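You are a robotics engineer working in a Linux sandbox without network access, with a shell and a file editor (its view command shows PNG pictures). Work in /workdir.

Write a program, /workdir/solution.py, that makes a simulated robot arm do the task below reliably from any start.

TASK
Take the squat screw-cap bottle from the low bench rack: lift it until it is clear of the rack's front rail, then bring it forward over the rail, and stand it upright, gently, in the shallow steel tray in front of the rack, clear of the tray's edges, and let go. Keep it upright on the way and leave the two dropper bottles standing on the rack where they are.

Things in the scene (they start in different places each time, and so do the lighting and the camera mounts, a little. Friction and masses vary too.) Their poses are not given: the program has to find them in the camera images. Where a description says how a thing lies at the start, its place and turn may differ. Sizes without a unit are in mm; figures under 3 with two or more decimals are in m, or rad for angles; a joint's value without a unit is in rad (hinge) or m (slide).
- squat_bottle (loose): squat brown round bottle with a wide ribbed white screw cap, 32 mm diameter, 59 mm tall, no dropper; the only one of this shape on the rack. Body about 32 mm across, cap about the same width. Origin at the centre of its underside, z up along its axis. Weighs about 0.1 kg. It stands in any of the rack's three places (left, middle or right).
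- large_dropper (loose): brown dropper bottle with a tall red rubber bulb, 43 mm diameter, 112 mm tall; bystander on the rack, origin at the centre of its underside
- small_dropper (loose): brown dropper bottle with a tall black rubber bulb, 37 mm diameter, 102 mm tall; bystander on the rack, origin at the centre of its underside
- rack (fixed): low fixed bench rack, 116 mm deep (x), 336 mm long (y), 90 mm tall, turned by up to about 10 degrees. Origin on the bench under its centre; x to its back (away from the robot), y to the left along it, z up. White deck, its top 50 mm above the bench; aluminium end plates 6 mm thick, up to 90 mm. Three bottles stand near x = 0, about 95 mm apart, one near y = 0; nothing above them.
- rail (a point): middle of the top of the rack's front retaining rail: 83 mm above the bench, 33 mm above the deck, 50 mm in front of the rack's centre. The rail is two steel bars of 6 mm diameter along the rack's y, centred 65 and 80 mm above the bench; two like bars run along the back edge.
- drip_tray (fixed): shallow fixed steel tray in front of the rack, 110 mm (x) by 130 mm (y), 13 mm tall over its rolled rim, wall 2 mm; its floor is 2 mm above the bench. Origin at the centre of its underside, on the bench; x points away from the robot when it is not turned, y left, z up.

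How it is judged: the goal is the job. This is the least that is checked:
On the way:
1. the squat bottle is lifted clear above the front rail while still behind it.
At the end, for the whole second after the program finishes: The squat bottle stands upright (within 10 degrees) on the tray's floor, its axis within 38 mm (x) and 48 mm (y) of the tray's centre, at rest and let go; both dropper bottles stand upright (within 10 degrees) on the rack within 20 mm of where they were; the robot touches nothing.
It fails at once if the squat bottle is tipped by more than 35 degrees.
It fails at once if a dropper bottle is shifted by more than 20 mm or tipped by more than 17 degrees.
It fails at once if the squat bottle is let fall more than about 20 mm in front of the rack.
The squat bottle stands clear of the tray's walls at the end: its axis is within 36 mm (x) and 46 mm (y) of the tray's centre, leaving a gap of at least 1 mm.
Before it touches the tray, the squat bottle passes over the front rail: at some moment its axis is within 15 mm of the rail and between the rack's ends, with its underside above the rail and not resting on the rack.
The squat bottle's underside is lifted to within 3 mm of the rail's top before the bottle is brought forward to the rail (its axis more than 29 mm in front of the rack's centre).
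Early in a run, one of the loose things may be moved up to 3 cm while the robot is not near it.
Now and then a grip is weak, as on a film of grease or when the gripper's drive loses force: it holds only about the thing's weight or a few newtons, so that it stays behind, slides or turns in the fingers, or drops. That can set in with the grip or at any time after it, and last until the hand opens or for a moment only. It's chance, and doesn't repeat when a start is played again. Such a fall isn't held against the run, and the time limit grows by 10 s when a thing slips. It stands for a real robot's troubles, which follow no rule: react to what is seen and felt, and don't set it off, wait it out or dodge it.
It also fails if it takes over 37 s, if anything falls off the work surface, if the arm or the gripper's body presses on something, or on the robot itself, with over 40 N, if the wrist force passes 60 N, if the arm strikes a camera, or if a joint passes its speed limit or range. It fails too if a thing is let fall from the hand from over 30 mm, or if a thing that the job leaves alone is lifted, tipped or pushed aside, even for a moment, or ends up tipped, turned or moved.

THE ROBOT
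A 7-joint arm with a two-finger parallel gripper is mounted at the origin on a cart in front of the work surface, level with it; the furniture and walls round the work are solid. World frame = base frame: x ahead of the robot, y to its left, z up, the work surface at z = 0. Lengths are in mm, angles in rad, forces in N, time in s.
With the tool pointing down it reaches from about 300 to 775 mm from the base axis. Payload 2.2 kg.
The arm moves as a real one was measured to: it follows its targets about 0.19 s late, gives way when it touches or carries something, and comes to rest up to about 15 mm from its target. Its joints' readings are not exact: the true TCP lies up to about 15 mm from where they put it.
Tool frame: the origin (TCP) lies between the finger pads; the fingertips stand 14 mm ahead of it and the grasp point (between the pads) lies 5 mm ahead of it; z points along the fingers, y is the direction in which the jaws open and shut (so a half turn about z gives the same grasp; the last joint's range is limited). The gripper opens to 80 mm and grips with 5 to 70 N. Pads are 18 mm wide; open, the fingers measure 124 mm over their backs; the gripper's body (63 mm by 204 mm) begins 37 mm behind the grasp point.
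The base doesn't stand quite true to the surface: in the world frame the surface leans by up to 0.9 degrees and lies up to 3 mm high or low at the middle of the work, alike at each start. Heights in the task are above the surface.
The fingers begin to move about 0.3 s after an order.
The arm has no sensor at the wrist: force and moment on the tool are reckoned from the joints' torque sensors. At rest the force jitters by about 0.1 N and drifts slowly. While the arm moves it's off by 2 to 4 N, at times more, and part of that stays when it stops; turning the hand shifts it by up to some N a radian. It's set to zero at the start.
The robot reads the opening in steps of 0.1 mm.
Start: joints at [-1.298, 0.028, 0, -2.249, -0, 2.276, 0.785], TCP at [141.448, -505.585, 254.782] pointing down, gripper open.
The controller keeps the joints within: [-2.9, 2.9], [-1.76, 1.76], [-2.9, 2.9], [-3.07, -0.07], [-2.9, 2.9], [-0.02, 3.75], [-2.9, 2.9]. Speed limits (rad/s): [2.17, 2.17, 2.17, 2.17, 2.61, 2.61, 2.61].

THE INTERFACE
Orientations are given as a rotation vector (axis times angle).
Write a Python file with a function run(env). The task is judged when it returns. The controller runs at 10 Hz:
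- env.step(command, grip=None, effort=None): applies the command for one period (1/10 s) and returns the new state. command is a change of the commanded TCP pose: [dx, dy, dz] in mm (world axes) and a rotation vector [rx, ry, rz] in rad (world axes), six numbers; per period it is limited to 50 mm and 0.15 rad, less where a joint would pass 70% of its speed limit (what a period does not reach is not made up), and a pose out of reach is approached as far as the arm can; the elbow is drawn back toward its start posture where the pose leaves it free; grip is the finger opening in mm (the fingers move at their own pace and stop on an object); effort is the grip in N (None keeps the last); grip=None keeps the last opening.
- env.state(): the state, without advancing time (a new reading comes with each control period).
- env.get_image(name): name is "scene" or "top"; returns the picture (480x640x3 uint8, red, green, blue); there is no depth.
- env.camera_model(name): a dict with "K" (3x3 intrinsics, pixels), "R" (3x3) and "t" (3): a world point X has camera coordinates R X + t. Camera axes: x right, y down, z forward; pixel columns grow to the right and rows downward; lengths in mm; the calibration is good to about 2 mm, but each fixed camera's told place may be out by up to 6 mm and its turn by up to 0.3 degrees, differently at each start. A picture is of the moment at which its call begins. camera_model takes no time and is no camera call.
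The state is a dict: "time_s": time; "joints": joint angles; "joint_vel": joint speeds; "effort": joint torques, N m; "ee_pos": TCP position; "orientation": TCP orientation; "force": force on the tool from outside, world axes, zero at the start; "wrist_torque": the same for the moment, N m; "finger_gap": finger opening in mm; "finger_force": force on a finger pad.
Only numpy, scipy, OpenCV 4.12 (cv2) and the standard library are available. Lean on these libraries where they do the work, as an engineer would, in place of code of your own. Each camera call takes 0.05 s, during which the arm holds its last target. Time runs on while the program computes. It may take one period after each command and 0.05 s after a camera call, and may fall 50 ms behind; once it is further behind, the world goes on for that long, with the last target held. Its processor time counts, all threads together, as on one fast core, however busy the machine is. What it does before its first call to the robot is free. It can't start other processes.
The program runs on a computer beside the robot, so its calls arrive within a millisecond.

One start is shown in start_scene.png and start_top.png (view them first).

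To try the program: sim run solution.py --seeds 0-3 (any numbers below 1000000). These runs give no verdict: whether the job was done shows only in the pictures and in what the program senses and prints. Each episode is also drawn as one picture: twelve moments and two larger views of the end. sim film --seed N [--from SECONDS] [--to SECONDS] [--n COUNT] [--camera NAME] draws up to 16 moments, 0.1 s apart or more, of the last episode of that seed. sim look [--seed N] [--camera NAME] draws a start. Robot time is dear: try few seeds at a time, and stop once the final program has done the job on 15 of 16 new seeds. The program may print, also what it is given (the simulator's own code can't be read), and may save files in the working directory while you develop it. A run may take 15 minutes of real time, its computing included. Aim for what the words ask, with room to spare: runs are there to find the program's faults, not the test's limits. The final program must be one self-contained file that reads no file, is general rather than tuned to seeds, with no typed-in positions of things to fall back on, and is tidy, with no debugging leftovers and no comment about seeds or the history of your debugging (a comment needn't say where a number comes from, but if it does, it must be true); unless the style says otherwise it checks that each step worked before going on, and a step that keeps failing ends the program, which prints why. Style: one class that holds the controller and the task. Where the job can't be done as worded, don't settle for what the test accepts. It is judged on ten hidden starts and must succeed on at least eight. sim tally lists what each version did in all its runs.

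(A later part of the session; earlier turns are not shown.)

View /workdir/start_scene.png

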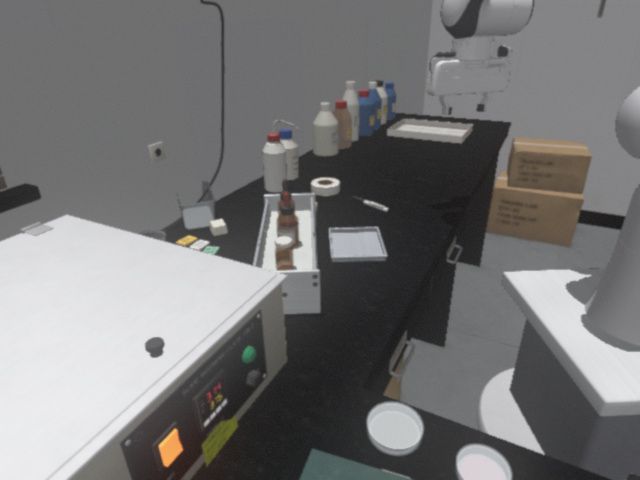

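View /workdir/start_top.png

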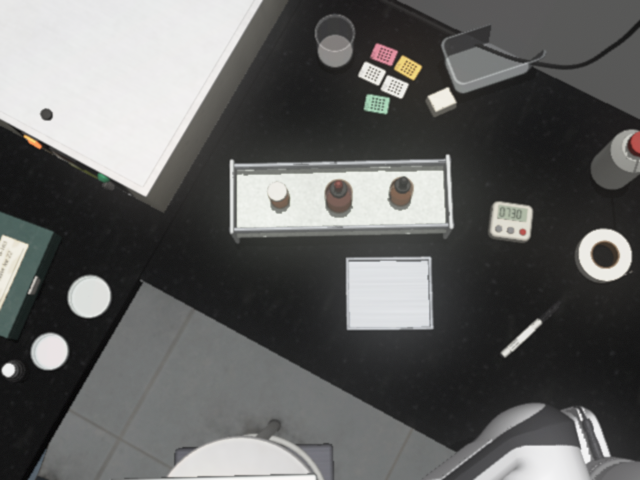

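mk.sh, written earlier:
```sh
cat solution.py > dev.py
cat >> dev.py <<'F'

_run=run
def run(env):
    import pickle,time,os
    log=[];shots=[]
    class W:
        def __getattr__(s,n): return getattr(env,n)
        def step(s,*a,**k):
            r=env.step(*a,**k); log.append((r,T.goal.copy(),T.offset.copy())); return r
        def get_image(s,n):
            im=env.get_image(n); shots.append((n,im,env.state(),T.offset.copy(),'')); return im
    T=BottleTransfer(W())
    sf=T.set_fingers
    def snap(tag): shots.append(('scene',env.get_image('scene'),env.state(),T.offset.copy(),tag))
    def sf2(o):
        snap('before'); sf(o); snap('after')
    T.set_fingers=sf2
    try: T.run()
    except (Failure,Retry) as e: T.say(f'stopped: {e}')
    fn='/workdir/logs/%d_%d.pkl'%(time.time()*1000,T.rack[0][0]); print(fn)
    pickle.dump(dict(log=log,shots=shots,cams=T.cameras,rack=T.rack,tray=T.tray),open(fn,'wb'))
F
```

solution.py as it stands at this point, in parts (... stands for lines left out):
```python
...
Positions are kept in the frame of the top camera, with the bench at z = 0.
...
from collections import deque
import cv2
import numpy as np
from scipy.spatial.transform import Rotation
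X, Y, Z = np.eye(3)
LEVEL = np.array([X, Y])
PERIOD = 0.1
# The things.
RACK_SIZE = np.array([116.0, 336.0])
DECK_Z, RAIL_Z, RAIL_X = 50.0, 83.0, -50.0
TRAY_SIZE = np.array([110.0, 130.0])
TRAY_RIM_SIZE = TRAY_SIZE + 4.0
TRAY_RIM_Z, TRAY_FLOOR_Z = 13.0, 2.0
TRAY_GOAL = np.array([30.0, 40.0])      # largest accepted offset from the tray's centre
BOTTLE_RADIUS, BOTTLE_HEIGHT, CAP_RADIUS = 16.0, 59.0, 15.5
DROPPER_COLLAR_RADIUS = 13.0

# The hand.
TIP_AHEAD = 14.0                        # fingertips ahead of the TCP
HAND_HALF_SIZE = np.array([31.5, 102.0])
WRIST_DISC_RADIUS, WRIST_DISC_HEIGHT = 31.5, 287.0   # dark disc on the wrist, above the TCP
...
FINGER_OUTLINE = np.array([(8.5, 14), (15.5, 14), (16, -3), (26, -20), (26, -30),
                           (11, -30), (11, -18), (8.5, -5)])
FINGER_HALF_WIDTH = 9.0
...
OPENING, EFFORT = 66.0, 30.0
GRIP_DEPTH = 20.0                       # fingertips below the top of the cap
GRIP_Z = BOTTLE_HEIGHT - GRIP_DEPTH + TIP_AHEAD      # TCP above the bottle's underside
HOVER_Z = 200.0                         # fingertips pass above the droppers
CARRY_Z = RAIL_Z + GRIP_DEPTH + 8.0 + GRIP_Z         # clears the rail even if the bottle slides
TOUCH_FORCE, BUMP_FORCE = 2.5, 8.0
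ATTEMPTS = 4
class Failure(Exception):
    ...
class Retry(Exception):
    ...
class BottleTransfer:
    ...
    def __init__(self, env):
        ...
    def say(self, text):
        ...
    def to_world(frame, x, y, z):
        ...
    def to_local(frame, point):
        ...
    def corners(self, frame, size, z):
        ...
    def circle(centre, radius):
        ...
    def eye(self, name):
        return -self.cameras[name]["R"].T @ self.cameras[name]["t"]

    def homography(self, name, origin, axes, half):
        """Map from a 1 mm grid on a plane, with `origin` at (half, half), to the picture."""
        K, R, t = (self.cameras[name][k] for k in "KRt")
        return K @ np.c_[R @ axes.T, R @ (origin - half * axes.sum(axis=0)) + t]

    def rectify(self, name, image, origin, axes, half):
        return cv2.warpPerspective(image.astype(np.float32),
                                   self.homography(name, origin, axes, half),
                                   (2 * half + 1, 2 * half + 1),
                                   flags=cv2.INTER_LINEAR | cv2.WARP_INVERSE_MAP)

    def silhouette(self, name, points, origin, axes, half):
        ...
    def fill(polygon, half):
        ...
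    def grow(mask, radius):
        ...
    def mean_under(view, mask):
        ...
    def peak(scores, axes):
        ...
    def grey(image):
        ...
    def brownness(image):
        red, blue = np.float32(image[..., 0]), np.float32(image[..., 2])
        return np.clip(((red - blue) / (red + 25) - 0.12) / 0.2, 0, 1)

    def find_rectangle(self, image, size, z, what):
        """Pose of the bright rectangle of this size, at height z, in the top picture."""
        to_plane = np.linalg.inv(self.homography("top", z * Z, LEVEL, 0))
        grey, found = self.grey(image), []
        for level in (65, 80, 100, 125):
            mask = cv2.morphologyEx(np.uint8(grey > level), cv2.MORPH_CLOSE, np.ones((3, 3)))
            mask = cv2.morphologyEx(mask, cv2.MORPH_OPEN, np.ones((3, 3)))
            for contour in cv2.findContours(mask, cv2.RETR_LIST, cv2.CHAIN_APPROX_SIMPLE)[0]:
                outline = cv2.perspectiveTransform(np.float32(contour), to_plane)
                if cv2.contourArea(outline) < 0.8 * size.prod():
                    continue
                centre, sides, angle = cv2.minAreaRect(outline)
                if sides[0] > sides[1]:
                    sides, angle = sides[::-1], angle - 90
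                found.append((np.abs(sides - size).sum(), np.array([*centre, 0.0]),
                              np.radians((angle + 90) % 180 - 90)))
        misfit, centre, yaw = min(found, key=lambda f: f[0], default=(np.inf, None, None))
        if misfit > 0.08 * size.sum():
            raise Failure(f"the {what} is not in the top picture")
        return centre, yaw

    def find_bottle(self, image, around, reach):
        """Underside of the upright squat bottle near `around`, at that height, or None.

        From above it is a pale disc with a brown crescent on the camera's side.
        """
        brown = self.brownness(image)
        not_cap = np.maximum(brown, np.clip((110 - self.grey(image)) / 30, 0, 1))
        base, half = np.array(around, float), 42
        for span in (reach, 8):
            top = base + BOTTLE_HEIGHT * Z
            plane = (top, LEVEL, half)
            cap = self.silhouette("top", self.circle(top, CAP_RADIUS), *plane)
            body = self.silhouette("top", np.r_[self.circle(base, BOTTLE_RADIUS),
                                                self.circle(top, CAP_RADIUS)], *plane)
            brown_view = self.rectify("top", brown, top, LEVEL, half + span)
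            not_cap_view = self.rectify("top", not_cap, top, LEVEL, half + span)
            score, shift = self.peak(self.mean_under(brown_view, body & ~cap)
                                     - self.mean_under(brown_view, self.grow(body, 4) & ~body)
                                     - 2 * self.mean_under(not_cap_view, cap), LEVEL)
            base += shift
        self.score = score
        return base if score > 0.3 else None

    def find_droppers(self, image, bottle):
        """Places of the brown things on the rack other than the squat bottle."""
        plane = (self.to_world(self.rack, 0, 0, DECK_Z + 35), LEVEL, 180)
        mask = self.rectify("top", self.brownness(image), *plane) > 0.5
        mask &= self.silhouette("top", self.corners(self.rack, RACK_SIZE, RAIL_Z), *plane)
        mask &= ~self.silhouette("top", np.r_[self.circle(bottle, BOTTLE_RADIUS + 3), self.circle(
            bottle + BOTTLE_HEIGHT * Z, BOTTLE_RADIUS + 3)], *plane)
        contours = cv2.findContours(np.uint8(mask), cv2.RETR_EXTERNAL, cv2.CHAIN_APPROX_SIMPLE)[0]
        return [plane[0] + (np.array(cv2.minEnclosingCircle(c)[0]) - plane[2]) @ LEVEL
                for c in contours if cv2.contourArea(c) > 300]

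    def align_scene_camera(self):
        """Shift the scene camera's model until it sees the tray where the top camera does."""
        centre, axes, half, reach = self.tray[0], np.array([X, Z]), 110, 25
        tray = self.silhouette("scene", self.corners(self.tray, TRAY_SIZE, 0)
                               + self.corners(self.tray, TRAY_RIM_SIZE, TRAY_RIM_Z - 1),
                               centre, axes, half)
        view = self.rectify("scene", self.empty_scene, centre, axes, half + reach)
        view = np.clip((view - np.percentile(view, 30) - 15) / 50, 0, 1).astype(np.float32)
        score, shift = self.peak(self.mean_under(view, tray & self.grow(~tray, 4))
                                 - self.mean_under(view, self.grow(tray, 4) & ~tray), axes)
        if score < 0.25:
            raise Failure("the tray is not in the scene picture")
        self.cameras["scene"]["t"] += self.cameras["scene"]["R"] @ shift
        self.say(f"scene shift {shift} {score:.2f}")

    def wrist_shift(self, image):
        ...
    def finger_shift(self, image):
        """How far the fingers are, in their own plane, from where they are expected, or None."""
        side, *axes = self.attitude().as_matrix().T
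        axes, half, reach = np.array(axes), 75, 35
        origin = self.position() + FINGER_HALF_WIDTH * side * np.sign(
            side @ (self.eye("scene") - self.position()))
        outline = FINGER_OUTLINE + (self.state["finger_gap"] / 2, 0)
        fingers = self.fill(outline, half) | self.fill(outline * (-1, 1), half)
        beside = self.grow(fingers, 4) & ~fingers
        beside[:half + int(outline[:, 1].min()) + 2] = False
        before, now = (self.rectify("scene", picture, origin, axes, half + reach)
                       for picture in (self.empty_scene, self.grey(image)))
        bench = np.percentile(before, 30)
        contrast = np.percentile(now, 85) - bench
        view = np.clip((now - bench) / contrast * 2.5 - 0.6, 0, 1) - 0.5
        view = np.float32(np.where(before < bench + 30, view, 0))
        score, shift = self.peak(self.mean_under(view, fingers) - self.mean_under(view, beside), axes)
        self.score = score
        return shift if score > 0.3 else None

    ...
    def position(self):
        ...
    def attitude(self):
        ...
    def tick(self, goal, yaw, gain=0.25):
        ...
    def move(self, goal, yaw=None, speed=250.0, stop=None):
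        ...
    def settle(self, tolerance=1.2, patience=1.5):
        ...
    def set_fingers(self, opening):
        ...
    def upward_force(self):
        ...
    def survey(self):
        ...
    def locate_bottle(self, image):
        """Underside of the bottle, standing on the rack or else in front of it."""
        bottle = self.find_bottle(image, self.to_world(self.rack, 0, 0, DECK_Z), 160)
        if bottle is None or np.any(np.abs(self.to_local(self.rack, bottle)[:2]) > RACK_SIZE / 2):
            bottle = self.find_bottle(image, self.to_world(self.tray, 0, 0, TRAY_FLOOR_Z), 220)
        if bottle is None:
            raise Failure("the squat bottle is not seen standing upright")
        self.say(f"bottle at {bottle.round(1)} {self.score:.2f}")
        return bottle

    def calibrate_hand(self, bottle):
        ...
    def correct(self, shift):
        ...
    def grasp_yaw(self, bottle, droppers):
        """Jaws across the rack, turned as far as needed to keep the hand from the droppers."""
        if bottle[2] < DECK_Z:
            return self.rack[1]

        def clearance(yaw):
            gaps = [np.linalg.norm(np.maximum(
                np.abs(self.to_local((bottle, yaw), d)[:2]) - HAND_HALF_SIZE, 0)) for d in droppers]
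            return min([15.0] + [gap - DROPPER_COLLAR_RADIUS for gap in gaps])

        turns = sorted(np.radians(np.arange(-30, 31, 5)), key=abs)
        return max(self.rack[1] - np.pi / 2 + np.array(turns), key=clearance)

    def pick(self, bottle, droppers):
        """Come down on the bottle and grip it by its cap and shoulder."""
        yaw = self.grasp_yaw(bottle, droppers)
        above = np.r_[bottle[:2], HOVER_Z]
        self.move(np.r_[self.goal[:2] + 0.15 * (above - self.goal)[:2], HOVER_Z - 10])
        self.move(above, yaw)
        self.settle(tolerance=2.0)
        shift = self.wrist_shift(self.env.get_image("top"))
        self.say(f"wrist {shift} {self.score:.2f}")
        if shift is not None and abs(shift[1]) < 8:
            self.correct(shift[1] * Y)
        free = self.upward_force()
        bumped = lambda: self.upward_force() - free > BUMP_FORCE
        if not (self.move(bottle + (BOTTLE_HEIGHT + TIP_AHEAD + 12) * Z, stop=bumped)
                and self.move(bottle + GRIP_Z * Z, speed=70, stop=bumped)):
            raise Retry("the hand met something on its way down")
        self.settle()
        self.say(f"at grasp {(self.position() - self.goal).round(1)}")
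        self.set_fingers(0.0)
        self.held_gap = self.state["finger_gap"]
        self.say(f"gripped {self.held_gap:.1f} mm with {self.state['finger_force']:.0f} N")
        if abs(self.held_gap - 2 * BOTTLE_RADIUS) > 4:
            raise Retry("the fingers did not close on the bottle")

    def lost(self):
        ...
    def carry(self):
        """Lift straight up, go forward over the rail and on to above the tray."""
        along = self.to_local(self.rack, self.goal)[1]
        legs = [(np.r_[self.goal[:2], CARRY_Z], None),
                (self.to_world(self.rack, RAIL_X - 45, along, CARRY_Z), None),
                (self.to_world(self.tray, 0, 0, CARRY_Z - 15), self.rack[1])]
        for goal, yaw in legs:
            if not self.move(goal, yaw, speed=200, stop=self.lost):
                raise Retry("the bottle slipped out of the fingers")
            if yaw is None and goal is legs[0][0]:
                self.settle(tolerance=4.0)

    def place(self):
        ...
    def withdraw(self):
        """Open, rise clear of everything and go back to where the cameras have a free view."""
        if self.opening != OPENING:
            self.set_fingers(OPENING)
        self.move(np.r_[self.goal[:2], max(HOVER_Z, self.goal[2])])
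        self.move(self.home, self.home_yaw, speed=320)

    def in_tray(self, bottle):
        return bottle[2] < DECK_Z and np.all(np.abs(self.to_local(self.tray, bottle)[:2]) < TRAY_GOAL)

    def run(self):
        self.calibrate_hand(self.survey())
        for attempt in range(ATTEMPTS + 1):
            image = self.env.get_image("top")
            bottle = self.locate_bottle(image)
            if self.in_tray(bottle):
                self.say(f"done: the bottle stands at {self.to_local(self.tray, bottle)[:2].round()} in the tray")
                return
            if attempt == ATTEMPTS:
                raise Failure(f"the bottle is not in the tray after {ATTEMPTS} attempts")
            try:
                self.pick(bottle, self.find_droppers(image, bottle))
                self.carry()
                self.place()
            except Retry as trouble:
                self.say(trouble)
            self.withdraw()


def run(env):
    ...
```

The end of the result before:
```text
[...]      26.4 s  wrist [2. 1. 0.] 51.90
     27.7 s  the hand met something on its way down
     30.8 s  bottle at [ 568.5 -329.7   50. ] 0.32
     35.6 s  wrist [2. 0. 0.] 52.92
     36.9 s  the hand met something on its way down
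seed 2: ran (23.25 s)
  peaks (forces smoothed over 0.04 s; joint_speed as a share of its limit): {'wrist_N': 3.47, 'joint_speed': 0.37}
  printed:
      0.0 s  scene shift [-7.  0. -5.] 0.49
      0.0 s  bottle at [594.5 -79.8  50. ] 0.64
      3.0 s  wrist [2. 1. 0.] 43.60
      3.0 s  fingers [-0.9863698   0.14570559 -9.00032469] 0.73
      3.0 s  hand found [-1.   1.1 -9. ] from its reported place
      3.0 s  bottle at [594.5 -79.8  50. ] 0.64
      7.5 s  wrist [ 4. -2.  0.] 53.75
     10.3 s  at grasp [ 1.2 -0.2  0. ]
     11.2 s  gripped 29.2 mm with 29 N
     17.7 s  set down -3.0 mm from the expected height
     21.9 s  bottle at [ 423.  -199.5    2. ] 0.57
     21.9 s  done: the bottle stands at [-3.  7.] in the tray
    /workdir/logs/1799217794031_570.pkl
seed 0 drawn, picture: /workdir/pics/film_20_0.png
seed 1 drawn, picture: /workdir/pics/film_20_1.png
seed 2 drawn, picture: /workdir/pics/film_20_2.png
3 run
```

```bash
cd /workdir; cat > v.py <<'E'
import pickle,glob,cv2,sys,numpy as np
np.set_printoptions(precision=1,suppress=True,linewidth=200)
def proj(c,P):
    q=(np.asarray(P,float)@c['R'].T+c['t'])@c['K'].T
    return q[...,:2]/q[...,2:]
rows=[]
for f in sorted(glob.glob('logs/*.pkl'))[-int(sys.argv[1]):]:
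    D=pickle.load(open(f,'rb')); t=[]
    for n,im,s,o,tag in [x for x in D['shots'] if x[4]][-4:]:
        u,v=proj(D['cams'][n],s['ee_pos']+o-[0,0,14])
        w=cv2.resize(cv2.getRectSubPix(im[:,:,::-1].copy(),(80,70),(float(u),float(v))),(400,350),interpolation=cv2.INTER_CUBIC); cv2.circle(w,(200,175),2,(0,0,255),-1); t.append(w)
    while len(t)<4: t.append(np.zeros((350,400,3),np.uint8))
    im=[x for x in D['shots'] if x[0]=='top'][-1][1]; u,v=proj(D['cams']['top'],D['tray'][0]+[60,0,0])
    t.append(cv2.resize(cv2.getRectSubPix(im[:,:,::-1].copy(),(240,210),(float(u),float(v))),(400,350),interpolation=cv2.INTER_CUBIC))
    cv2.putText(t[0],f[-14:],(5,20),0,.6,(0,255,0),2); rows.append(np.hstack(t))
cv2.imwrite('a.png',np.vstack(rows))
E
cat > l.py <<'E'
import pickle,sys,numpy as np
np.set_printoptions(precision=1,suppress=True,linewidth=200)
D=pickle.load(open(sys.argv[1],'rb'))
for s,g,o in D['log']:
    if float(sys.argv[2])<=s['time_s']<=float(sys.argv[3]): print(round(s['time_s'],1),s['ee_pos']+o,s['ee_pos']+o-g,s['force'],round(s['finger_gap'],1),round(s['finger_force'],1))
E
python3 v.py 2; python3 l.py logs/*_570.pkl 7.4 19
```

View /workdir/a.png

View /workdir/pics/film_20_1.png

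```text
7.5 [597.4 -80.5 199.8] [ 2.9 -0.7 -0.2] [-0.5  2.  -0.3] 66.0 0.0
7.6 [597.7 -82.  201.1] [ 3.2 -0.4  3.9] [-0.9  1.9  0. ] 66.0 0.0
7.7 [597.5 -81.8 200.9] [ 3.  -0.4 11. ] [-0.5  1.7 -0.3] 66.0 0.0
7.8 [595.6 -81.6 198.7] [ 1.1 -0.4 19.3] [-0.5  2.  -0.3] 66.0 0.0
7.9 [591.8 -81.1 194.2] [-2.7 -0.3 26.7] [-0.8  1.  -0.1] 66.0 0.0
8.0 [589.1 -80.4 186.9] [-5.4 -0.  31.4] [0.3 0.6 0.9] 66.0 0.0
8.1 [587.7 -79.7 176.2] [-6.8  0.4 31. ] [-0.1  1.2  1.6] 66.0 0.0
8.2 [587.6 -79.1 163.4] [-6.9  0.8 25.6] [-0.1  1.7 -0.1] 66.0 0.0
8.3 [588.2 -78.8 150.9] [-6.3  1.  15.9] [-0.6  2.1 -0.7] 66.0 0.0
8.4 [589.1 -78.9 141.2] [-5.4  0.9  8. ] [ 0.2  1.5 -0.4] 66.0 0.0
8.5 [589.8 -79.1 135.3] [-4.7  0.6  6.6] [ 1.1  0.6 -0.6] 66.0 0.0
8.6 [590.6 -79.4 131.8] [-3.9  0.3  9.4] [ 0.4  0.5 -0.4] 66.0 0.0
8.7 [591.4 -79.6 128.4] [-3.1  0.2 12.8] [-0.1  0.5  0. ] 66.0 0.0
8.8 [591.9 -79.5 123.6] [-2.6  0.3 14.2] [ 0.9 -0.2 -0.1] 66.0 0.0
8.9 [592.1 -79.4 117.5] [-2.4  0.4 12.7] [ 1.4  1.  -0.2] 66.0 0.0
9.0 [591.9 -79.2 111. ] [-2.6  0.5  8. ] [ 0.8  1.3 -0.3] 66.0 0.0
9.1 [592.1 -79.2 105.9] [-2.4  0.6  2.9] [0.3 2.  0. ] 66.0 0.0
9.2 [592.7 -79.3 103.1] [-1.8  0.5  0.1] [-0.4  0.9 -0.5] 66.0 0.0
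9.3 [593.6 -79.5 102.3] [-0.8  0.3 -0.7] [-0.2  0.6 -0.6] 66.0 0.0
9.4 [594.6 -79.8 102.6] [ 0.1 -0.  -0.4] [-0.4  1.  -0.3] 66.0 0.0
9.5 [595.3 -80.  103.1] [ 0.8 -0.3  0.1] [-0.4  0.8 -0. ] 66.0 0.0
9.6 [595.7 -80.1 103.4] [ 1.2 -0.3  0.4] [-0.8  0.5  0.1] 66.0 0.0
9.7 [595.8 -80.1 103.4] [ 1.3 -0.3  0.4] [-0.8  0.7  0.3] 66.0 0.0
9.8 [595.8 -80.  103.4] [ 1.3 -0.2  0.4] [-0.7  0.6  0.4] 66.0 0.0
9.9 [595.8 -79.9 103.3] [ 1.3 -0.2  0.3] [-0.8  0.8  0.2] 66.0 0.0
10.0 [595.8 -79.9 103.3] [ 1.3 -0.2  0.3] [-0.8  0.6  0.2] 66.0 0.0
10.1 [595.7 -79.9 103.2] [ 1.2 -0.2  0.2] [-0.9  0.7 -0.1] 66.0 0.0
10.2 [595.7 -79.9 103.1] [ 1.2 -0.2  0.1] [-0.8  0.5  0.2] 66.0 0.0
10.3 [595.7 -79.9 103. ] [ 1.2 -0.2  0. ] [-0.6  0.5 -0.1] 66.0 0.0
10.4 [595.6 -79.9 102.9] [ 1.1 -0.2 -0.1] [-0.7  0.6 -0.2] 66.0 0.0
10.6 [595.6 -79.9 102.9] [ 1.1 -0.1 -0.1] [-0.7  0.6 -0.2] 66.0 0.0
10.7 [595.6 -79.9 102.8] [ 1.1 -0.1 -0.2] [-0.7  0.4 -0.1] 66.0 0.0
10.8 [595.6 -79.9 102.8] [ 1.1 -0.1 -0.2] [-0.6  0.5 -0.4] 59.8 0.0
10.8 [595.6 -79.9 102.8] [ 1.1 -0.1 -0.2] [-0.5  0.3 -0.2] 50.3 0.0
10.9 [595.6 -79.9 102.8] [ 1.1 -0.1 -0.2] [-0.6 -0.1  0.2] 40.3 0.3
11.1 [595.5 -80.2 102.8] [ 1.  -0.5 -0.2] [-0.4  0.3 -0.2] 30.4 5.3
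11.2 [595.5 -80.3 102.7] [ 1.  -0.5 -0.3] [-0.4  0.1 -0.4] 29.2 28.9
11.2 [595.5 -80.3 102.7] [ 1.  -0.5 -0.3] [-0.6  0.3  0.1] 29.2 29.0
11.4 [595.5 -80.3 102.7] [ 1.  -0.5 -2.9] [-0.3  0.1  0.8] 29.2 29.0
11.5 [595.5 -80.3 102.7] [ 1.  -0.5 -9.8] [-0.8 -0.2 -0.1] 29.2 28.9
11.6 [595.9 -80.2 103. ] [  1.4  -0.4 -19.3] [-0.9  0.5 -1.7] 29.2 28.8
11.7 [597.6 -80.1 105. ] [  3.1  -0.4 -28.5] [-0.3 -0.2 -2.1] 29.2 28.8
11.8 [599.4 -80.3 110.8] [  4.9  -0.5 -33.9] [ 0.8  1.1 -1.2] 29.2 28.8
11.9 [600.5 -80.6 120.9] [  6.   -0.8 -33.5] [ 0.4  0.9 -1.3] 29.2 28.8
12.0 [600.6 -80.8 133.8] [  6.1  -1.1 -27.6] [ 1.1  0.7 -1. ] 29.2 28.8
12.1 [599.9 -80.8 146.5] [  5.4  -1.1 -17.5] [ 0.2  1.2 -2. ] 29.2 28.8
12.2 [599.1 -80.6 156.5] [ 4.6 -0.8 -7.5] [ 0.1  1.3 -1.4] 29.2 28.8
12.3 [598.3 -80.3 162.1] [ 3.8 -0.5 -1.9] [ 0.6  1.5 -1.2] 29.2 28.8
12.4 [597.6 -80.  163.8] [ 3.1 -0.2 -0.2] [ 0.7  1.  -1.2] 29.2 28.8
12.5 [596.9 -79.9 163.6] [ 5.3 -0.5 -0.4] [ 0.8  0.6 -1.9] 29.2 28.8
12.6 [595.8 -79.8 162.8] [12.1 -1.6 -1.2] [ 0.8  0.5 -2. ] 29.2 28.8
12.7 [592.1 -79.3 161.5] [20.  -2.8 -2.5] [ 0.7 -0.2 -0.8] 29.2 28.8
12.8 [584.5 -78.3 160.4] [26.5 -3.9 -3.6] [ 0.5  1.  -1.9] 29.2 28.8
12.9 [573.1 -76.7 160.5] [30.6 -4.5 -3.5] [ 0.3  1.  -1.9] 29.2 28.8
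13.0 [559.8 -74.7 161.7] [32.6 -4.7 -2.3] [ 0.7  1.  -1.7] 29.2 28.8
13.1 [545.2 -72.4 163.3] [32.1 -4.5 -0.7] [ 0.8  0.7 -1.2] 29.2 28.8
13.2 [529.7 -70.1 164.9] [28.3 -3.9  0.9] [-1.   1.2 -1.8] 29.2 28.8
13.3 [514.7 -67.9 166.1] [21.2 -2.9  2.1] [-0.3  1.7 -0.9] 29.2 28.8
13.4 [501.7 -66.1 167. ] [11.  -1.5  3. ] [-0.8  0.2 -1. ] 29.2 28.8
13.5 [492.1 -64.9 167.7] [2.7 2.6 4. ] [-1.2  1.3 -1. ] 29.2 28.8
13.6 [486.3 -64.9 167.9] [ 0.5 10.2  5. ] [-0.5  1.9 -1.3] 29.2 28.8
13.7 [482.8 -67.9 167.2] [ 2.4 18.9  5.5] [ 0.8  2.1 -1.8] 29.2 28.8
13.8 [479.6 -74.6 165.3] [ 6.  26.8  5.2] [ 1.2  2.2 -2.2] 29.2 28.8
13.9 [475.6 -85.5 162.6] [ 9.6 32.6  4.3] [ 1.2  2.4 -1.4] 29.2 28.8
14.0 [ 470.2 -100.4  159.9] [12.3 35.2  3.4] [-0.5  2.  -2.5] 29.2 28.8
14.1 [ 463.7 -118.2  157.4] [14.  35.   2.8] [ 0.7  1.9 -1.4] 29.2 28.8
14.2 [ 456.4 -137.2  155.4] [14.4 32.6  2.5] [ 0.5  1.6 -1.2] 29.2 28.8
14.3 [ 448.8 -155.6  153.8] [13.5 28.7  2.4] [-0.   2.6 -0.8] 29.2 28.8
14.4 [ 441.4 -172.2  152.5] [11.6 23.9  2.4] [ 0.1  1.2 -0.5] 29.2 28.8
14.5 [ 434.9 -185.8  151.6] [ 8.6 18.   2.3] [ 0.   0.4 -1.8] 29.2 28.8
14.6 [ 429.8 -195.8  151. ] [ 4.8 10.7  2. ] [ 0.2  2.1 -0.8] 29.2 28.8
14.7 [ 426.7 -201.6  150.5] [1.7 4.9 4.5] [ 0.5  0.7 -1.7] 29.2 28.8
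14.8 [ 425.4 -203.6  150. ] [ 0.3  2.9 11.6] [ 0.   1.5 -2.1] 29.2 28.8
14.9 [ 424.4 -203.4  148.4] [-0.6  3.2 20.9] [ 0.4  1.6 -1.3] 29.2 28.8
15.0 [ 423.2 -203.   143.8] [-1.8  3.6 28.8] [-0.2  2.5 -0.6] 29.2 28.8
15.1 [ 422.1 -202.8  134.9] [-2.9  3.7 32.4] [-1.5  2.7 -0.6] 29.2 28.8
15.2 [ 421.4 -203.   122.7] [-3.6  3.5 31. ] [-1.1  1.5 -0.8] 29.2 28.8
15.3 [ 420.5 -203.2  108.6] [-4.5  3.3 24.7] [ 0.4  2.  -1.6] 29.2 28.8
15.4 [ 419.1 -203.2   95.3] [-5.9  3.3 14.3] [ 1.   1.4 -0.3] 29.2 28.8
15.5 [ 418.7 -203.7   85.3] [-6.3  2.9  5.8] [-0.6  2.6 -0.3] 29.2 28.8
15.6 [ 419.9 -204.6   79.6] [-5.1  1.9  1.6] [-1.   2.3 -0.5] 29.2 28.8
15.7 [ 421.5 -205.6   77.1] [-3.5  1.   0.6] [-0.3  1.6 -0.5] 29.2 28.8
15.8 [ 422.6 -206.1   76.1] [-2.5  0.4  1.1] [-0.7  2.  -0.8] 29.2 28.8
15.9 [ 423.  -206.3   75.5] [-2.   0.3  2. ] [-0.8  2.6 -0.6] 29.2 28.8
16.0 [ 423.  -206.2   74.7] [-2.   0.3  2.7] [-1.1  2.3 -0.1] 29.2 28.9
16.1 [ 423.  -206.1   73.5] [-2.   0.4  3. ] [-1.   2.4  0.1] 29.2 28.9
16.2 [ 422.9 -206.    72.1] [-2.1  0.5  3.1] [-0.4  2.2  0. ] 29.2 28.8
16.3 [ 422.8 -205.9   70.5] [-2.2  0.6  3. ] [ 0.   1.7 -0.3] 29.2 28.8
16.4 [ 422.8 -205.9   69. ] [-2.2  0.6  3. ] [ 0.1  1.7 -1. ] 29.2 28.8
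16.5 [ 422.8 -205.9   67.5] [-2.2  0.6  3. ] [ 0.8  1.8 -0.9] 29.2 28.9
16.6 [ 422.8 -205.9   66. ] [-2.2  0.6  3. ] [-0.1  2.  -0.6] 29.2 28.9
16.7 [ 422.9 -205.9   64.5] [-2.1  0.6  3. ] [ 0.2  1.8 -0.7] 29.2 28.8
16.8 [ 422.9 -205.9   63. ] [-2.1  0.7  3. ] [-0.1  1.3 -1.1] 29.2 28.7
16.9 [ 422.9 -205.9   61.5] [-2.1  0.7  3. ] [-0.3  1.  -0.8] 29.2 28.7
17.0 [ 422.9 -205.8   60.1] [-2.1  0.7  3.1] [-0.   0.6 -1.7] 29.2 29.0
17.1 [ 423.  -205.8   58.6] [-2.1  0.7  3.1] [-0.1  1.  -1.7] 29.2 29.3
17.2 [ 423.  -205.8   57.1] [-2.   0.7  3.1] [-0.4  1.1 -1.8] 29.2 29.1
17.3 [ 423.  -205.8   55.6] [-2.   0.7  3.1] [-0.4  1.3 -1.7] 29.2 28.7
17.4 [ 423.  -205.8   54.2] [-2.   0.7  3.2] [-0.6  1.3 -1.9] 29.2 28.9
17.5 [ 423.  -205.8   52.7] [-2.   0.7  3.2] [ 0.1  1.  -2.4] 29.2 28.9
17.6 [ 423.5 -205.9   52.1] [-1.5  0.7  4.1] [-0.1  1.  -1. ] 29.2 29.0
17.7 [ 423.8 -206.    52. ] [-1.2  0.5  5.5] [-0.5  1.3  0.7] 29.2 29.2
17.9 [ 424.1 -206.2   52. ] [-0.9  0.4  3.5] [-0.8  1.3  1.5] 29.2 29.2
17.9 [ 424.2 -206.2   52. ] [-0.9  0.3  3.5] [-1.   1.2  0.6] 29.2 29.1
18.1 [ 424.2 -206.2   52. ] [-0.9  0.3  3.5] [-0.7  1.4  0.8] 29.2 29.1
18.1 [ 424.1 -206.1   51.7] [-0.9  0.4  3.2] [-0.3  1.3 -0.8] 35.4 0.0
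18.2 [ 424.  -206.    51.2] [-1.   0.5  2.7] [-0.1  1.6  0.2] 44.9 0.0
18.4 [ 424.  -206.1   50.7] [-1.   0.5  2.2] [ 0.   1.6 -0.1] 54.9 0.0
18.4 [ 424.1 -206.1   50.5] [-0.9  0.4  2. ] [-0.2  1.7  0.1] 63.8 0.0
18.6 [ 424.2 -206.1   50.5] [-0.9  0.4  2. ] [-0.4  2.  -0.2] 65.7 0.0
18.6 [ 424.2 -206.1   50.5] [-0.8  0.4  2. ] [-0.2  1.9  0.1] 66.0 0.0
18.8 [ 424.2 -206.1   50.5] [-0.8  0.4 -1. ] [-0.2  1.9 -0. ] 66.0 0.0
18.9 [ 424.5 -206.3   50.7] [-0.5  0.3 -9. ] [-0.5  2.2 -0.2] 66.0 0.0
19.0 [ 425.8 -206.8   51.5] [  0.8  -0.3 -20.7] [-0.8  2.3 -0.6] 66.0 0.0
```

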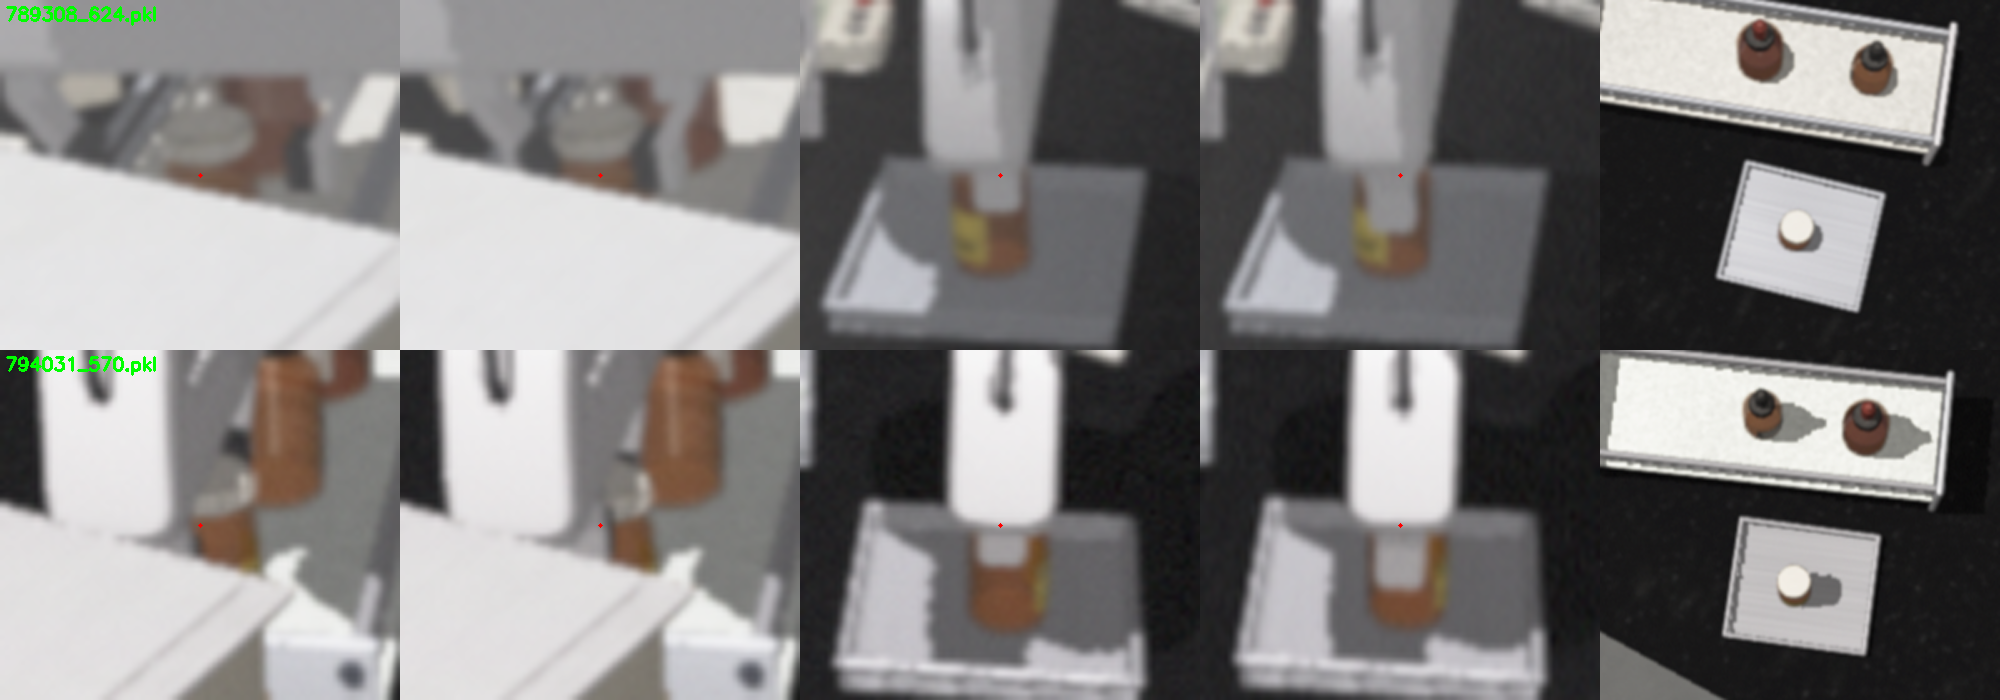

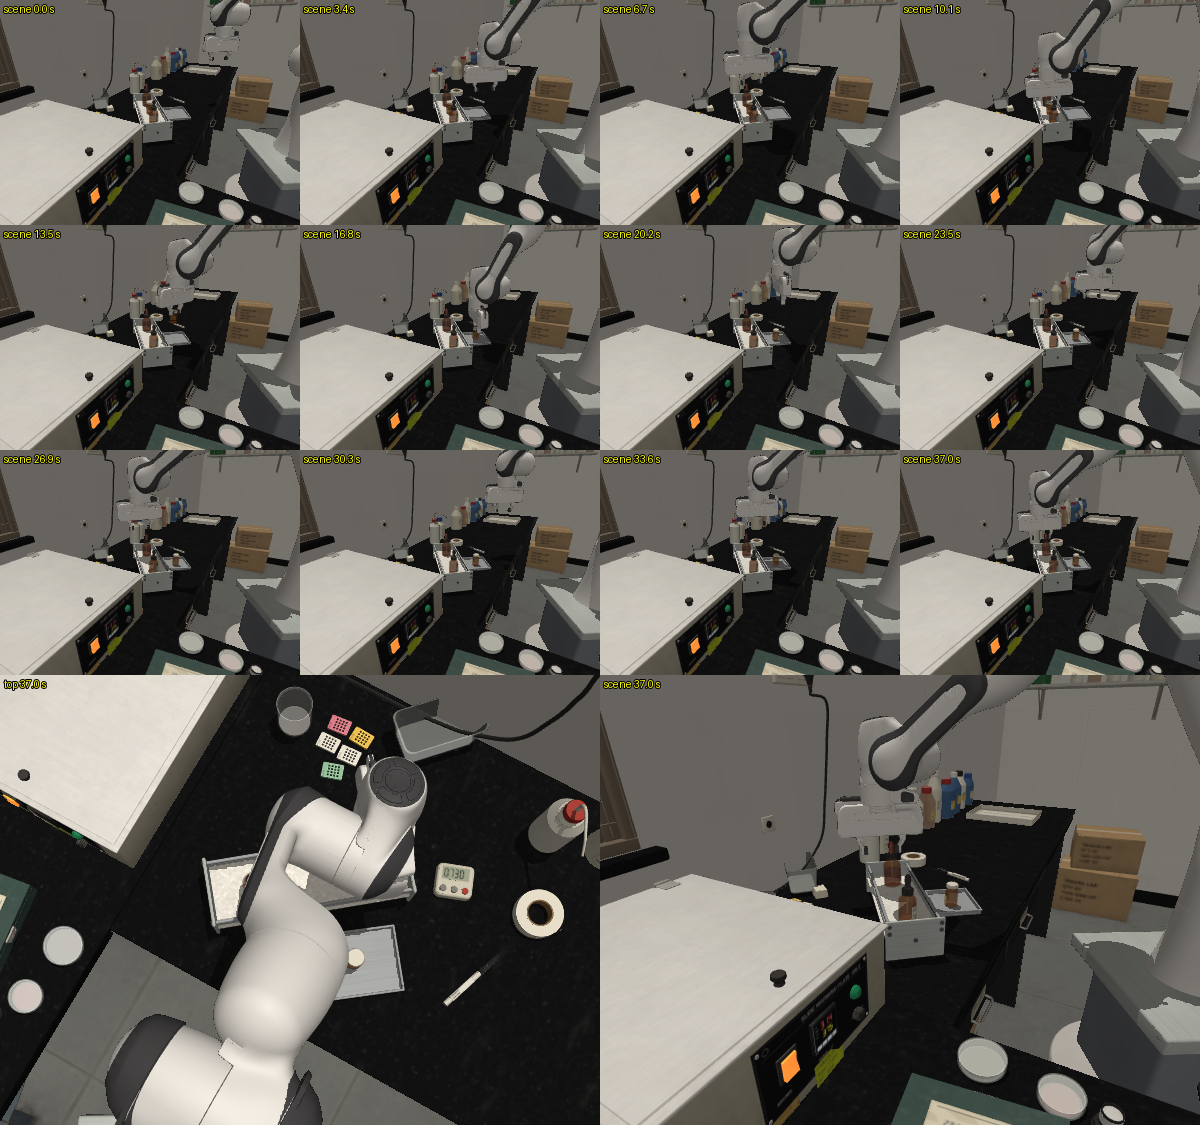

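```bash
cd /workdir; python3 - <<'E'
s=open('solution.py').read()
def rep(a,b):
    global s
    assert s.count(a)==1,a
    s=s.replace(a,b)
rep("BOTTLE_RADIUS, BOTTLE_HEIGHT, CAP_RADIUS = 16.0, 59.0, 15.5","BOTTLE_RADIUS, BOTTLE_HEIGHT, CAP_RADIUS = 16.0, 59.0, 15.0")
rep("- self.mean_under(brown_view, self.grow(body, 4) & ~body)","- 3 * self.mean_under(brown_view, self.grow(body, 10) & ~self.grow(body, 1))")
rep("half = np.array(around, float), 42","half = np.array(around, float), 48")
rep("- 0.12) / 0.2, 0, 1)","- 0.10) / 0.15, 0, 1)")
rep("if bottle[2] < DECK_Z:\n","if not self.over_rack(bottle):\n")
rep("return bottle[2] < DECK_Z and np.all(","return np.all(")
rep("np.any(np.abs(self.to_local(self.rack, bottle)[:2]) > RACK_SIZE / 2)","not self.over_rack(bottle)")
rep("    def in_tray(self","    def over_rack(self, point):\n        return np.all(np.abs(self.to_local(self.rack, point)[:2]) < RACK_SIZE / 2)\n\n    def in_tray(self")
rep("abs(self.held_gap - 2 * BOTTLE_RADIUS) > 4","abs(self.held_gap - 2 * CAP_RADIUS) > 5")
open('solution.py','w').write(s)
E
cat > off2.py <<'E'
import pickle,glob,cv2,numpy as np,solution as S
np.set_printoptions(precision=1,suppress=True,linewidth=200)
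class Env:
    def __init__(s,d): s.d=d
    def camera_model(s,n): return s.d[n][1]
    def get_image(s,n): return s.d[n][0]
    def state(s): return s.d['s']
S.BottleTransfer.say=lambda *a:0
Ls=[pickle.load(open(f,'rb')) for f in sorted(glob.glob('d/*.pkl'))]+[pickle.load(open(f,'rb'))[0] for f in sorted(glob.glob('e/*.pkl'))]
for d in Ls:
    T=S.BottleTransfer(Env(d)); b=T.survey(); s1=T.score; im=d['top'][0].copy(); dr=T.find_droppers(im,b)
    c=T.cameras['top']; q=c['K']@(c['R']@(b+[0,0,30])+c['t']); cv2.circle(im,tuple(np.int32(q[:2]/q[2])),19,(230,230,230),-1)
    T.find_bottle(im,T.to_world(T.rack,0,0,50),160); s2=T.score
    T.find_bottle(im,T.to_world(T.tray,0,0,2),220)
    print(b,round(s1,2),'false',round(s2,2),round(T.score,2),len(dr))
for f in sorted(glob.glob('logs/*.pkl')):
    D=pickle.load(open(f,'rb')); T.cameras=D['cams']; T.rack=D['rack']; T.tray=D['tray']; im=[x for x in D['shots'] if x[0]=='top'][-1][1]
    T.find_bottle(im,T.to_world(T.rack,0,0,50),160); s2=T.score
    print(T.find_bottle(im,T.to_world(T.tray,0,0,2),60),round(T.score,2),'false',round(s2,2))
E
python3 off2.py
```

```text
[ 526.5 -218.7   50. ] 0.67 false 0.1 -0.01 2
[ 645.5 -109.5   50. ] 0.66 false 0.0 0.0 2
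[ 565.8 -260.8   50. ] 0.52 false 0.0 0.0 2
[599.8 -80.9  50. ] 0.67 false 0.06 0.09 2
[594.5 -79.8  50. ] 0.7 false 0.02 0.0 2
[ 505.6 -201.1   50. ] 0.58 false 0.16 -0.07 2
[ 569.7 -133.9   50. ] 0.5 false 0.18 0.2 2
[ 580.5 -322.    50. ] 0.57 false 0.0 0.0 2
[548.3 -80.3  50. ] 0.72 false 0.11 0.14 2
[ 532.7 -209.6   50. ] 0.59 false 0.14 0.11 2
[ 593.8 -152.6   50. ] 0.68 false -0.03 0.06 2
[ 509.8 -291.5   50. ] 0.73 false 0.16 0.16 2
[519.9 -74.1  50. ] 0.57 false 0.1 0.0 2
[ 618.2 -312.1   50. ] 0.6 false 0.0 0.0 2
[ 528.5 -330.    50. ] 0.65 false 0.03 -0.06 2
[ 589.9 -108.6   50. ] 0.62 false 0.1 0.13 2
[ 477.  -230.6    2. ] 0.44 false 0.4
[ 423.  -199.5    2. ] 0.64 false 0.58
```

```bash
cd /workdir; cat >> off2.py <<'E'
for d in Ls:
    T=S.BottleTransfer(Env(d)); b=T.survey()
    m=T.rectify('top',T.brownness(d['top'][0]),T.rack[0]+[0,0,85],S.LEVEL,170)>.5
    cs=[c for c in cv2.findContours(np.uint8(m),cv2.RETR_EXTERNAL,cv2.CHAIN_APPROX_SIMPLE)[0] if cv2.contourArea(c)>30]
    print(sorted((int(cv2.contourArea(cv2.convexHull(c))),int(cv2.contourArea(c))) for c in cs))
E
python3 off2.py | tail -16
```

```text
[(342, 236), (1047, 586), (1612, 1545)]
[(227, 217), (486, 342), (699, 673), (1205, 809), (1309, 1260), (1780, 1213)]
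[(220, 207), (303, 199), (1115, 696), (1443, 855)]
[(214, 202), (454, 336), (541, 520), (1126, 771), (1579, 1031)]
[(460, 343), (1039, 635), (1649, 1252)]
[(290, 176), (1038, 610), (1398, 1370)]
[(172, 167), (298, 216), (1004, 646), (1542, 918)]
[(290, 275), (372, 257), (1006, 594), (1683, 1245)]
[(227, 214), (443, 314), (1001, 618), (1565, 1001)]
[(336, 230), (1125, 734), (1640, 1609)]
[(119, 112), (421, 306), (1153, 742), (1590, 1529)]
[(399, 273), (1200, 733), (1490, 1450)]
[(341, 197), (1195, 720), (1592, 1552)]
[(154, 144), (385, 284), (734, 711), (996, 617), (1280, 1239), (1452, 760)]
[(398, 250), (1243, 752), (1680, 1632)]
[(269, 254), (407, 273), (1113, 758), (1666, 1267)]
```

```bash
cd /workdir; python3 - <<'E'
s=open('solution.py').read()
def rep(a,b):
    global s
    assert s.count(a)==1,a
    s=s.replace(a,b)
a=s.index("    def find_droppers"); b=s.index("    def align_scene_camera")
s=s[:a]+s[b:]
rep('''    def find_bottle(self''','''    def large_brown_patches(self, image):
        """Outlines of the brown patches that are too large for the upright squat bottle."""
        mask = cv2.morphologyEx(np.uint8(self.brownness(image) > 0.5), cv2.MORPH_CLOSE, np.ones((3, 3)))
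        contours = cv2.findContours(mask, cv2.RETR_EXTERNAL, cv2.CHAIN_APPROX_SIMPLE)[0]
        hulls = [cv2.convexHull(contour) for contour in contours]
        return [hull for hull in hulls if cv2.contourArea(self.on_level(hull, RAIL_Z)) > 750]

    def find_droppers(self, image):
        """Places of the dropper bottles on the rack."""
        places = [np.array([*cv2.minEnclosingCircle(self.on_level(hull, RAIL_Z))[0], DECK_Z])
                  for hull in self.large_brown_patches(image)]
        return [place for place in places if self.over_rack(place)]

    def find_bottle(self''')
rep('''        base, half = np.array(around''','''        for hull in self.large_brown_patches(image):
            cv2.fillConvexPoly(brown, hull, 0.0)
            cv2.fillConvexPoly(not_cap, hull, 1.0)
        base, half = np.array(around''')
rep("score > 0.3 else None\n\n    def align","score > 0.2 else None\n\n    def align")
rep("- 3 * self.mean_under(brown_view, self.grow(body, 10) & ~self.grow(body, 1))","- self.mean_under(brown_view, self.grow(body, 5) & ~body)")
rep('''        to_plane = np.linalg.inv(self.homography("top", z * Z, LEVEL, 0))\n''','')
rep("cv2.perspectiveTransform(np.float32(contour), to_plane)","self.on_level(contour, z)")
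rep('''    def rectify(self''','''    def on_level(self, contour, z):
        """A contour of the top picture, laid on the level plane at height z."""
        return cv2.perspectiveTransform(np.float32(contour),
                                        np.linalg.inv(self.homography("top", z * Z, LEVEL, 0)))

    def rectify(self''')
rep("self.find_droppers(image, bottle)","self.find_droppers(image)")
rep("legs = [(np.r_","legs = [(np.r_")
rep("self.move(goal, yaw, speed=200, stop","self.move(goal, yaw, speed=70 if goal is legs[0][0] else 200, stop")
open('solution.py','w').write(s)
E
sed -i 's/find_droppers(im,b)/find_droppers(im)/' off2.py; python3 off2.py | head -18; sh mk.sh; sim run dev.py --seeds 1-8 | grep -v "scene shift"
```

```text
[ 525.5 -218.7   50. ] 0.67 false 0.0 0.04 2
[ 645.5 -109.5   50. ] 0.65 false 0.01 0.01 2
[ 565.8 -260.8   50. ] 0.52 false 0.02 0.02 2
[598.8 -80.9  50. ] 0.67 false 0.02 0.02 2
[594.5 -79.8  50. ] 0.69 false 0.01 0.01 2
[ 505.6 -201.1   50. ] 0.58 false 0.03 0.02 2
[ 569.7 -133.9   50. ] 0.5 false 0.02 0.02 2
[ 580.5 -322.    50. ] 0.57 false 0.01 0.01 2
[548.3 -80.3  50. ] 0.72 false 0.01 0.01 2
[ 532.7 -209.6   50. ] 0.59 false 0.03 0.1 2
[ 593.8 -152.6   50. ] 0.68 false 0.02 0.02 2
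[ 509.8 -290.5   50. ] 0.72 false 0.02 0.02 2
[519.9 -74.1  50. ] 0.57 false 0.02 0.02 2
[ 617.2 -312.1   50. ] 0.6 false 0.01 0.01 2
[ 528.5 -330.    50. ] 0.64 false 0.02 0.02 2
[ 589.9 -108.6   50. ] 0.62 false 0.01 0.01 2
[ 477.  -230.6    2. ] 0.44 false 0.4
[ 423.  -199.5    2. ] 0.63 false 0.58
seed 1: ran (23.41 s, 0.06 s of it while the program computed)
  peaks (forces smoothed over 0.04 s; joint_speed as a share of its limit): {'wrist_N': 2.78, 'joint_speed': 0.52}
  printed:
      0.0 s  bottle at [ 525.5 -218.7   50. ] 0.67
      2.6 s  wrist [-6.  7.  0.] 59.28
      2.6 s  fingers [ -7.89411135  -1.3165117  -11.99790827] 0.60
      2.6 s  hand found [ -7.9   5.7 -12. ] from its reported place
      2.6 s  bottle at [ 525.5 -218.7   50. ] 0.66
      6.5 s  wrist [ 2. -2.  0.] 52.15
      9.5 s  at grasp [ 1.6 -0.4  0. ]
     10.4 s  gripped 28.4 mm with 30 N
     18.0 s  set down -2.0 mm from the expected height
     22.0 s  bottle at [ 394.3 -294.5    2. ] 0.46
     22.0 s  done: the bottle stands at [ 6. 10.] in the tray
    /workdir/logs/1799217927015_523.pkl
seed 2: ran (24.12 s, 0.07 s of it while the program computed)
  peaks (forces smoothed over 0.04 s; joint_speed as a share of its limit): {'wrist_N': 3.58, 'joint_speed': 0.57}
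  printed:
      0.0 s  bottle at [594.5 -79.8  50. ] 0.69
      3.0 s  wrist [2. 1. 0.] 43.60
      3.0 s  fingers [-0.9863698   0.14570559 -9.00032469] 0.73
      3.0 s  hand found [-1.   1.1 -9. ] from its reported place
      3.0 s  bottle at [594.5 -79.8  50. ] 0.69
      7.0 s  wrist [ 4. -2.  0.] 53.77
     10.0 s  at grasp [ 1.8 -0.2 -0.1]
     10.9 s  gripped 29.1 mm with 30 N
     18.5 s  set down -2.9 mm from the expected height
     22.7 s  bottle at [ 429.  -202.5    2. ] 0.48
     22.7 s  done: the bottle stands at [3. 5.] in the tray
    /workdir/logs/1799217932545_570.pkl
seed 3: ran (23.71 s, 0.06 s of it while the program computed)
  peaks (forces smoothed over 0.04 s; joint_speed as a share of its limit): {'wrist_N': 2.89, 'joint_speed': 0.45}
  printed:
      0.0 s  bottle at [ 565.8 -260.8   50. ] 0.52
      2.7 s  wrist [-2. -3.  0.] 49.41
      2.7 s  fingers [-4.01650058 -0.18366255 -8.99077256] 0.68
      2.7 s  hand found [-4.  -3.2 -9. ] from its reported place
      2.7 s  bottle at [ 565.8 -260.8   50. ] 0.52
      6.5 s  wrist [ 3. -1.  0.] 50.51
      9.6 s  at grasp [ 1.7 -0.8 -0. ]
     10.6 s  gripped 28.9 mm with 29 N
     18.1 s  set down -1.2 mm from the expected height
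     22.3 s  bottle at [ 420.7 -193.2    2. ] 0.30
     22.3 s  done: the bottle stands at [1. 2.] in the tray
    /workdir/logs/1799217933372_559.pkl
seed 4: ran (23.4 s, 0.05 s of it while the program computed)
  peaks (forces smoothed over 0.04 s; joint_speed as a share of its limit): {'wrist_N': 3.6, 'joint_speed': 0.52}
  printed:
      0.0 s  bottle at [ 505.6 -201.1   50. ] 0.58
      2.8 s  wrist [-7.  2.  0.] 49.57
      2.8 s  fingers [-10.87524035   1.64695659  -7.00119142] 0.78
      2.8 s  hand found [-10.9   3.6  -7. ] from its reported place
      2.8 s  bottle at [ 505.6 -201.1   50. ] 0.58
      6.7 s  wrist [ 2. -4.  0.] 47.64
      9.7 s  at grasp [ 1.7 -0.5 -0.3]
     10.7 s  gripped 29.2 mm with 30 N
     18.1 s  set down -1.9 mm from the expected height
     22.0 s  bottle at [ 358.3 -244.1    2. ] 0.49
     22.0 s  done: the bottle stands at [1. 5.] in the tray
    /workdir/logs/1799217937360_502.pkl
seed 5: ran (24.0 s, 0.05 s of it while the program computed)
  peaks (forces smoothed over 0.04 s; joint_speed as a share of its limit): {'wrist_N': 3.09, 'joint_speed': 0.55}
  printed:
      0.0 s  bottle at [598.8 -80.9  50. ] 0.67
      3.1 s  wrist [-4. -1.  0.] 53.69
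      3.1 s  fingers [-6.98172469  0.54887078 -7.99714081] 0.79
      3.1 s  hand found [-7.  -0.5 -8. ] from its reported place
      3.1 s  bottle at [598.8 -80.9  50. ] 0.67
      7.0 s  wrist [ 2. -3.  0.] 53.42
     10.0 s  at grasp [ 1.8 -0.2 -0.1]
     10.9 s  gripped 29.4 mm with 30 N
     18.3 s  set down -2.5 mm from the expected height
     22.6 s  bottle at [ 451.4 -184.6    2. ] 0.48
     22.6 s  done: the bottle stands at [4. 6.] in the tray
    /workdir/logs/1799217963986_589.pkl
seed 6: ran (24.05 s)
  peaks (forces smoothed over 0.04 s; joint_speed as a share of its limit): {'wrist_N': 2.49, 'joint_speed': 0.52}
  printed:
      0.0 s  bottle at [ 569.7 -133.9   50. ] 0.50
      3.1 s  wrist [-3. -3.  0.] 43.25
      3.1 s  fingers [-4.99660096  0.19525068 -8.99976978] 0.75
      3.1 s  hand found [-5.  -2.8 -9. ] from its reported place
      3.1 s  bottle at [ 569.7 -133.9   50. ] 0.50
      7.0 s  wrist [3. 0. 0.] 33.20
     10.0 s  at grasp [ 1.8 -0.4 -0.2]
     10.9 s  gripped 28.9 mm with 29 N
     18.5 s  set down -2.4 mm from the expected height
     22.7 s  bottle at [ 425. -196.    2.] 0.48
     22.7 s  done: the bottle stands at [2. 3.] in the tray
    /workdir/logs/1799217967056_568.pkl
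seed 7: ran (24.15 s)
  peaks (forces smoothed over 0.04 s; joint_speed as a share of its limit): {'wrist_N': 2.93, 'joint_speed': 0.42}
  printed:
      0.0 s  bottle at [ 580.5 -322.    50. ] 0.57
      3.3 s  wrist [-3.  2.  0.] 55.00
      3.3 s  fingers [-3.01673775  0.26577599 -9.99142915] 0.79
      3.3 s  hand found [ -3.    2.3 -10. ] from its reported place
      3.3 s  bottle at [ 580.5 -322.    50. ] 0.57
      7.0 s  wrist [ 1. -3.  0.] 45.47
     10.1 s  at grasp [ 1.6 -0.7  0. ]
     11.1 s  gripped 28.7 mm with 29 N
     18.5 s  set down -1.0 mm from the expected height
     22.8 s  bottle at [ 453.3 -188.2    2. ] 0.51
     22.8 s  done: the bottle stands at [6. 3.] in the tray
    /workdir/logs/1799217967703_590.pkl
seed 8: ran (24.0 s, 0.05 s of it while the program computed)
  peaks (forces smoothed over 0.04 s; joint_speed as a share of its limit): {'wrist_N': 3.25, 'joint_speed': 0.55}
  printed:
      0.0 s  bottle at [548.3 -80.3  50. ] 0.72
      3.0 s  wrist [-3. -3.  0.] 48.48
      3.0 s  fingers [ -6.97000315  -0.66282178 -11.99915511] 0.65
      3.0 s  hand found [ -7.   -3.7 -12. ] from its reported place
      3.0 s  bottle at [548.3 -80.3  50. ] 0.72
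      7.0 s  wrist [6. 0. 0.] 47.61
     10.1 s  at grasp [ 1.7 -0.3 -0.2]
     11.1 s  gripped 28.9 mm with 30 N
     18.5 s  set down -0.2 mm from the expected height
     22.6 s  bottle at [ 414.4 -207.8    2. ] 0.35
     22.6 s  done: the bottle stands at [4. 4.] in the tray
    /workdir/logs/1799217976384_549.pkl
seed 1 drawn, picture: /workdir/pics/film_28_1.png
seed 2 drawn, picture: /workdir/pics/film_28_2.png
seed 3 drawn, picture: /workdir/pics/film_28_3.png
seed 4 drawn, picture: /workdir/pics/film_28_4.png
seed 5 drawn, picture: /workdir/pics/film_28_5.png
seed 6 drawn, picture: /workdir/pics/film_28_6.png
seed 7 drawn, picture: /workdir/pics/film_28_7.png
seed 8 drawn, picture: /workdir/pics/film_28_8.png
8 run
```

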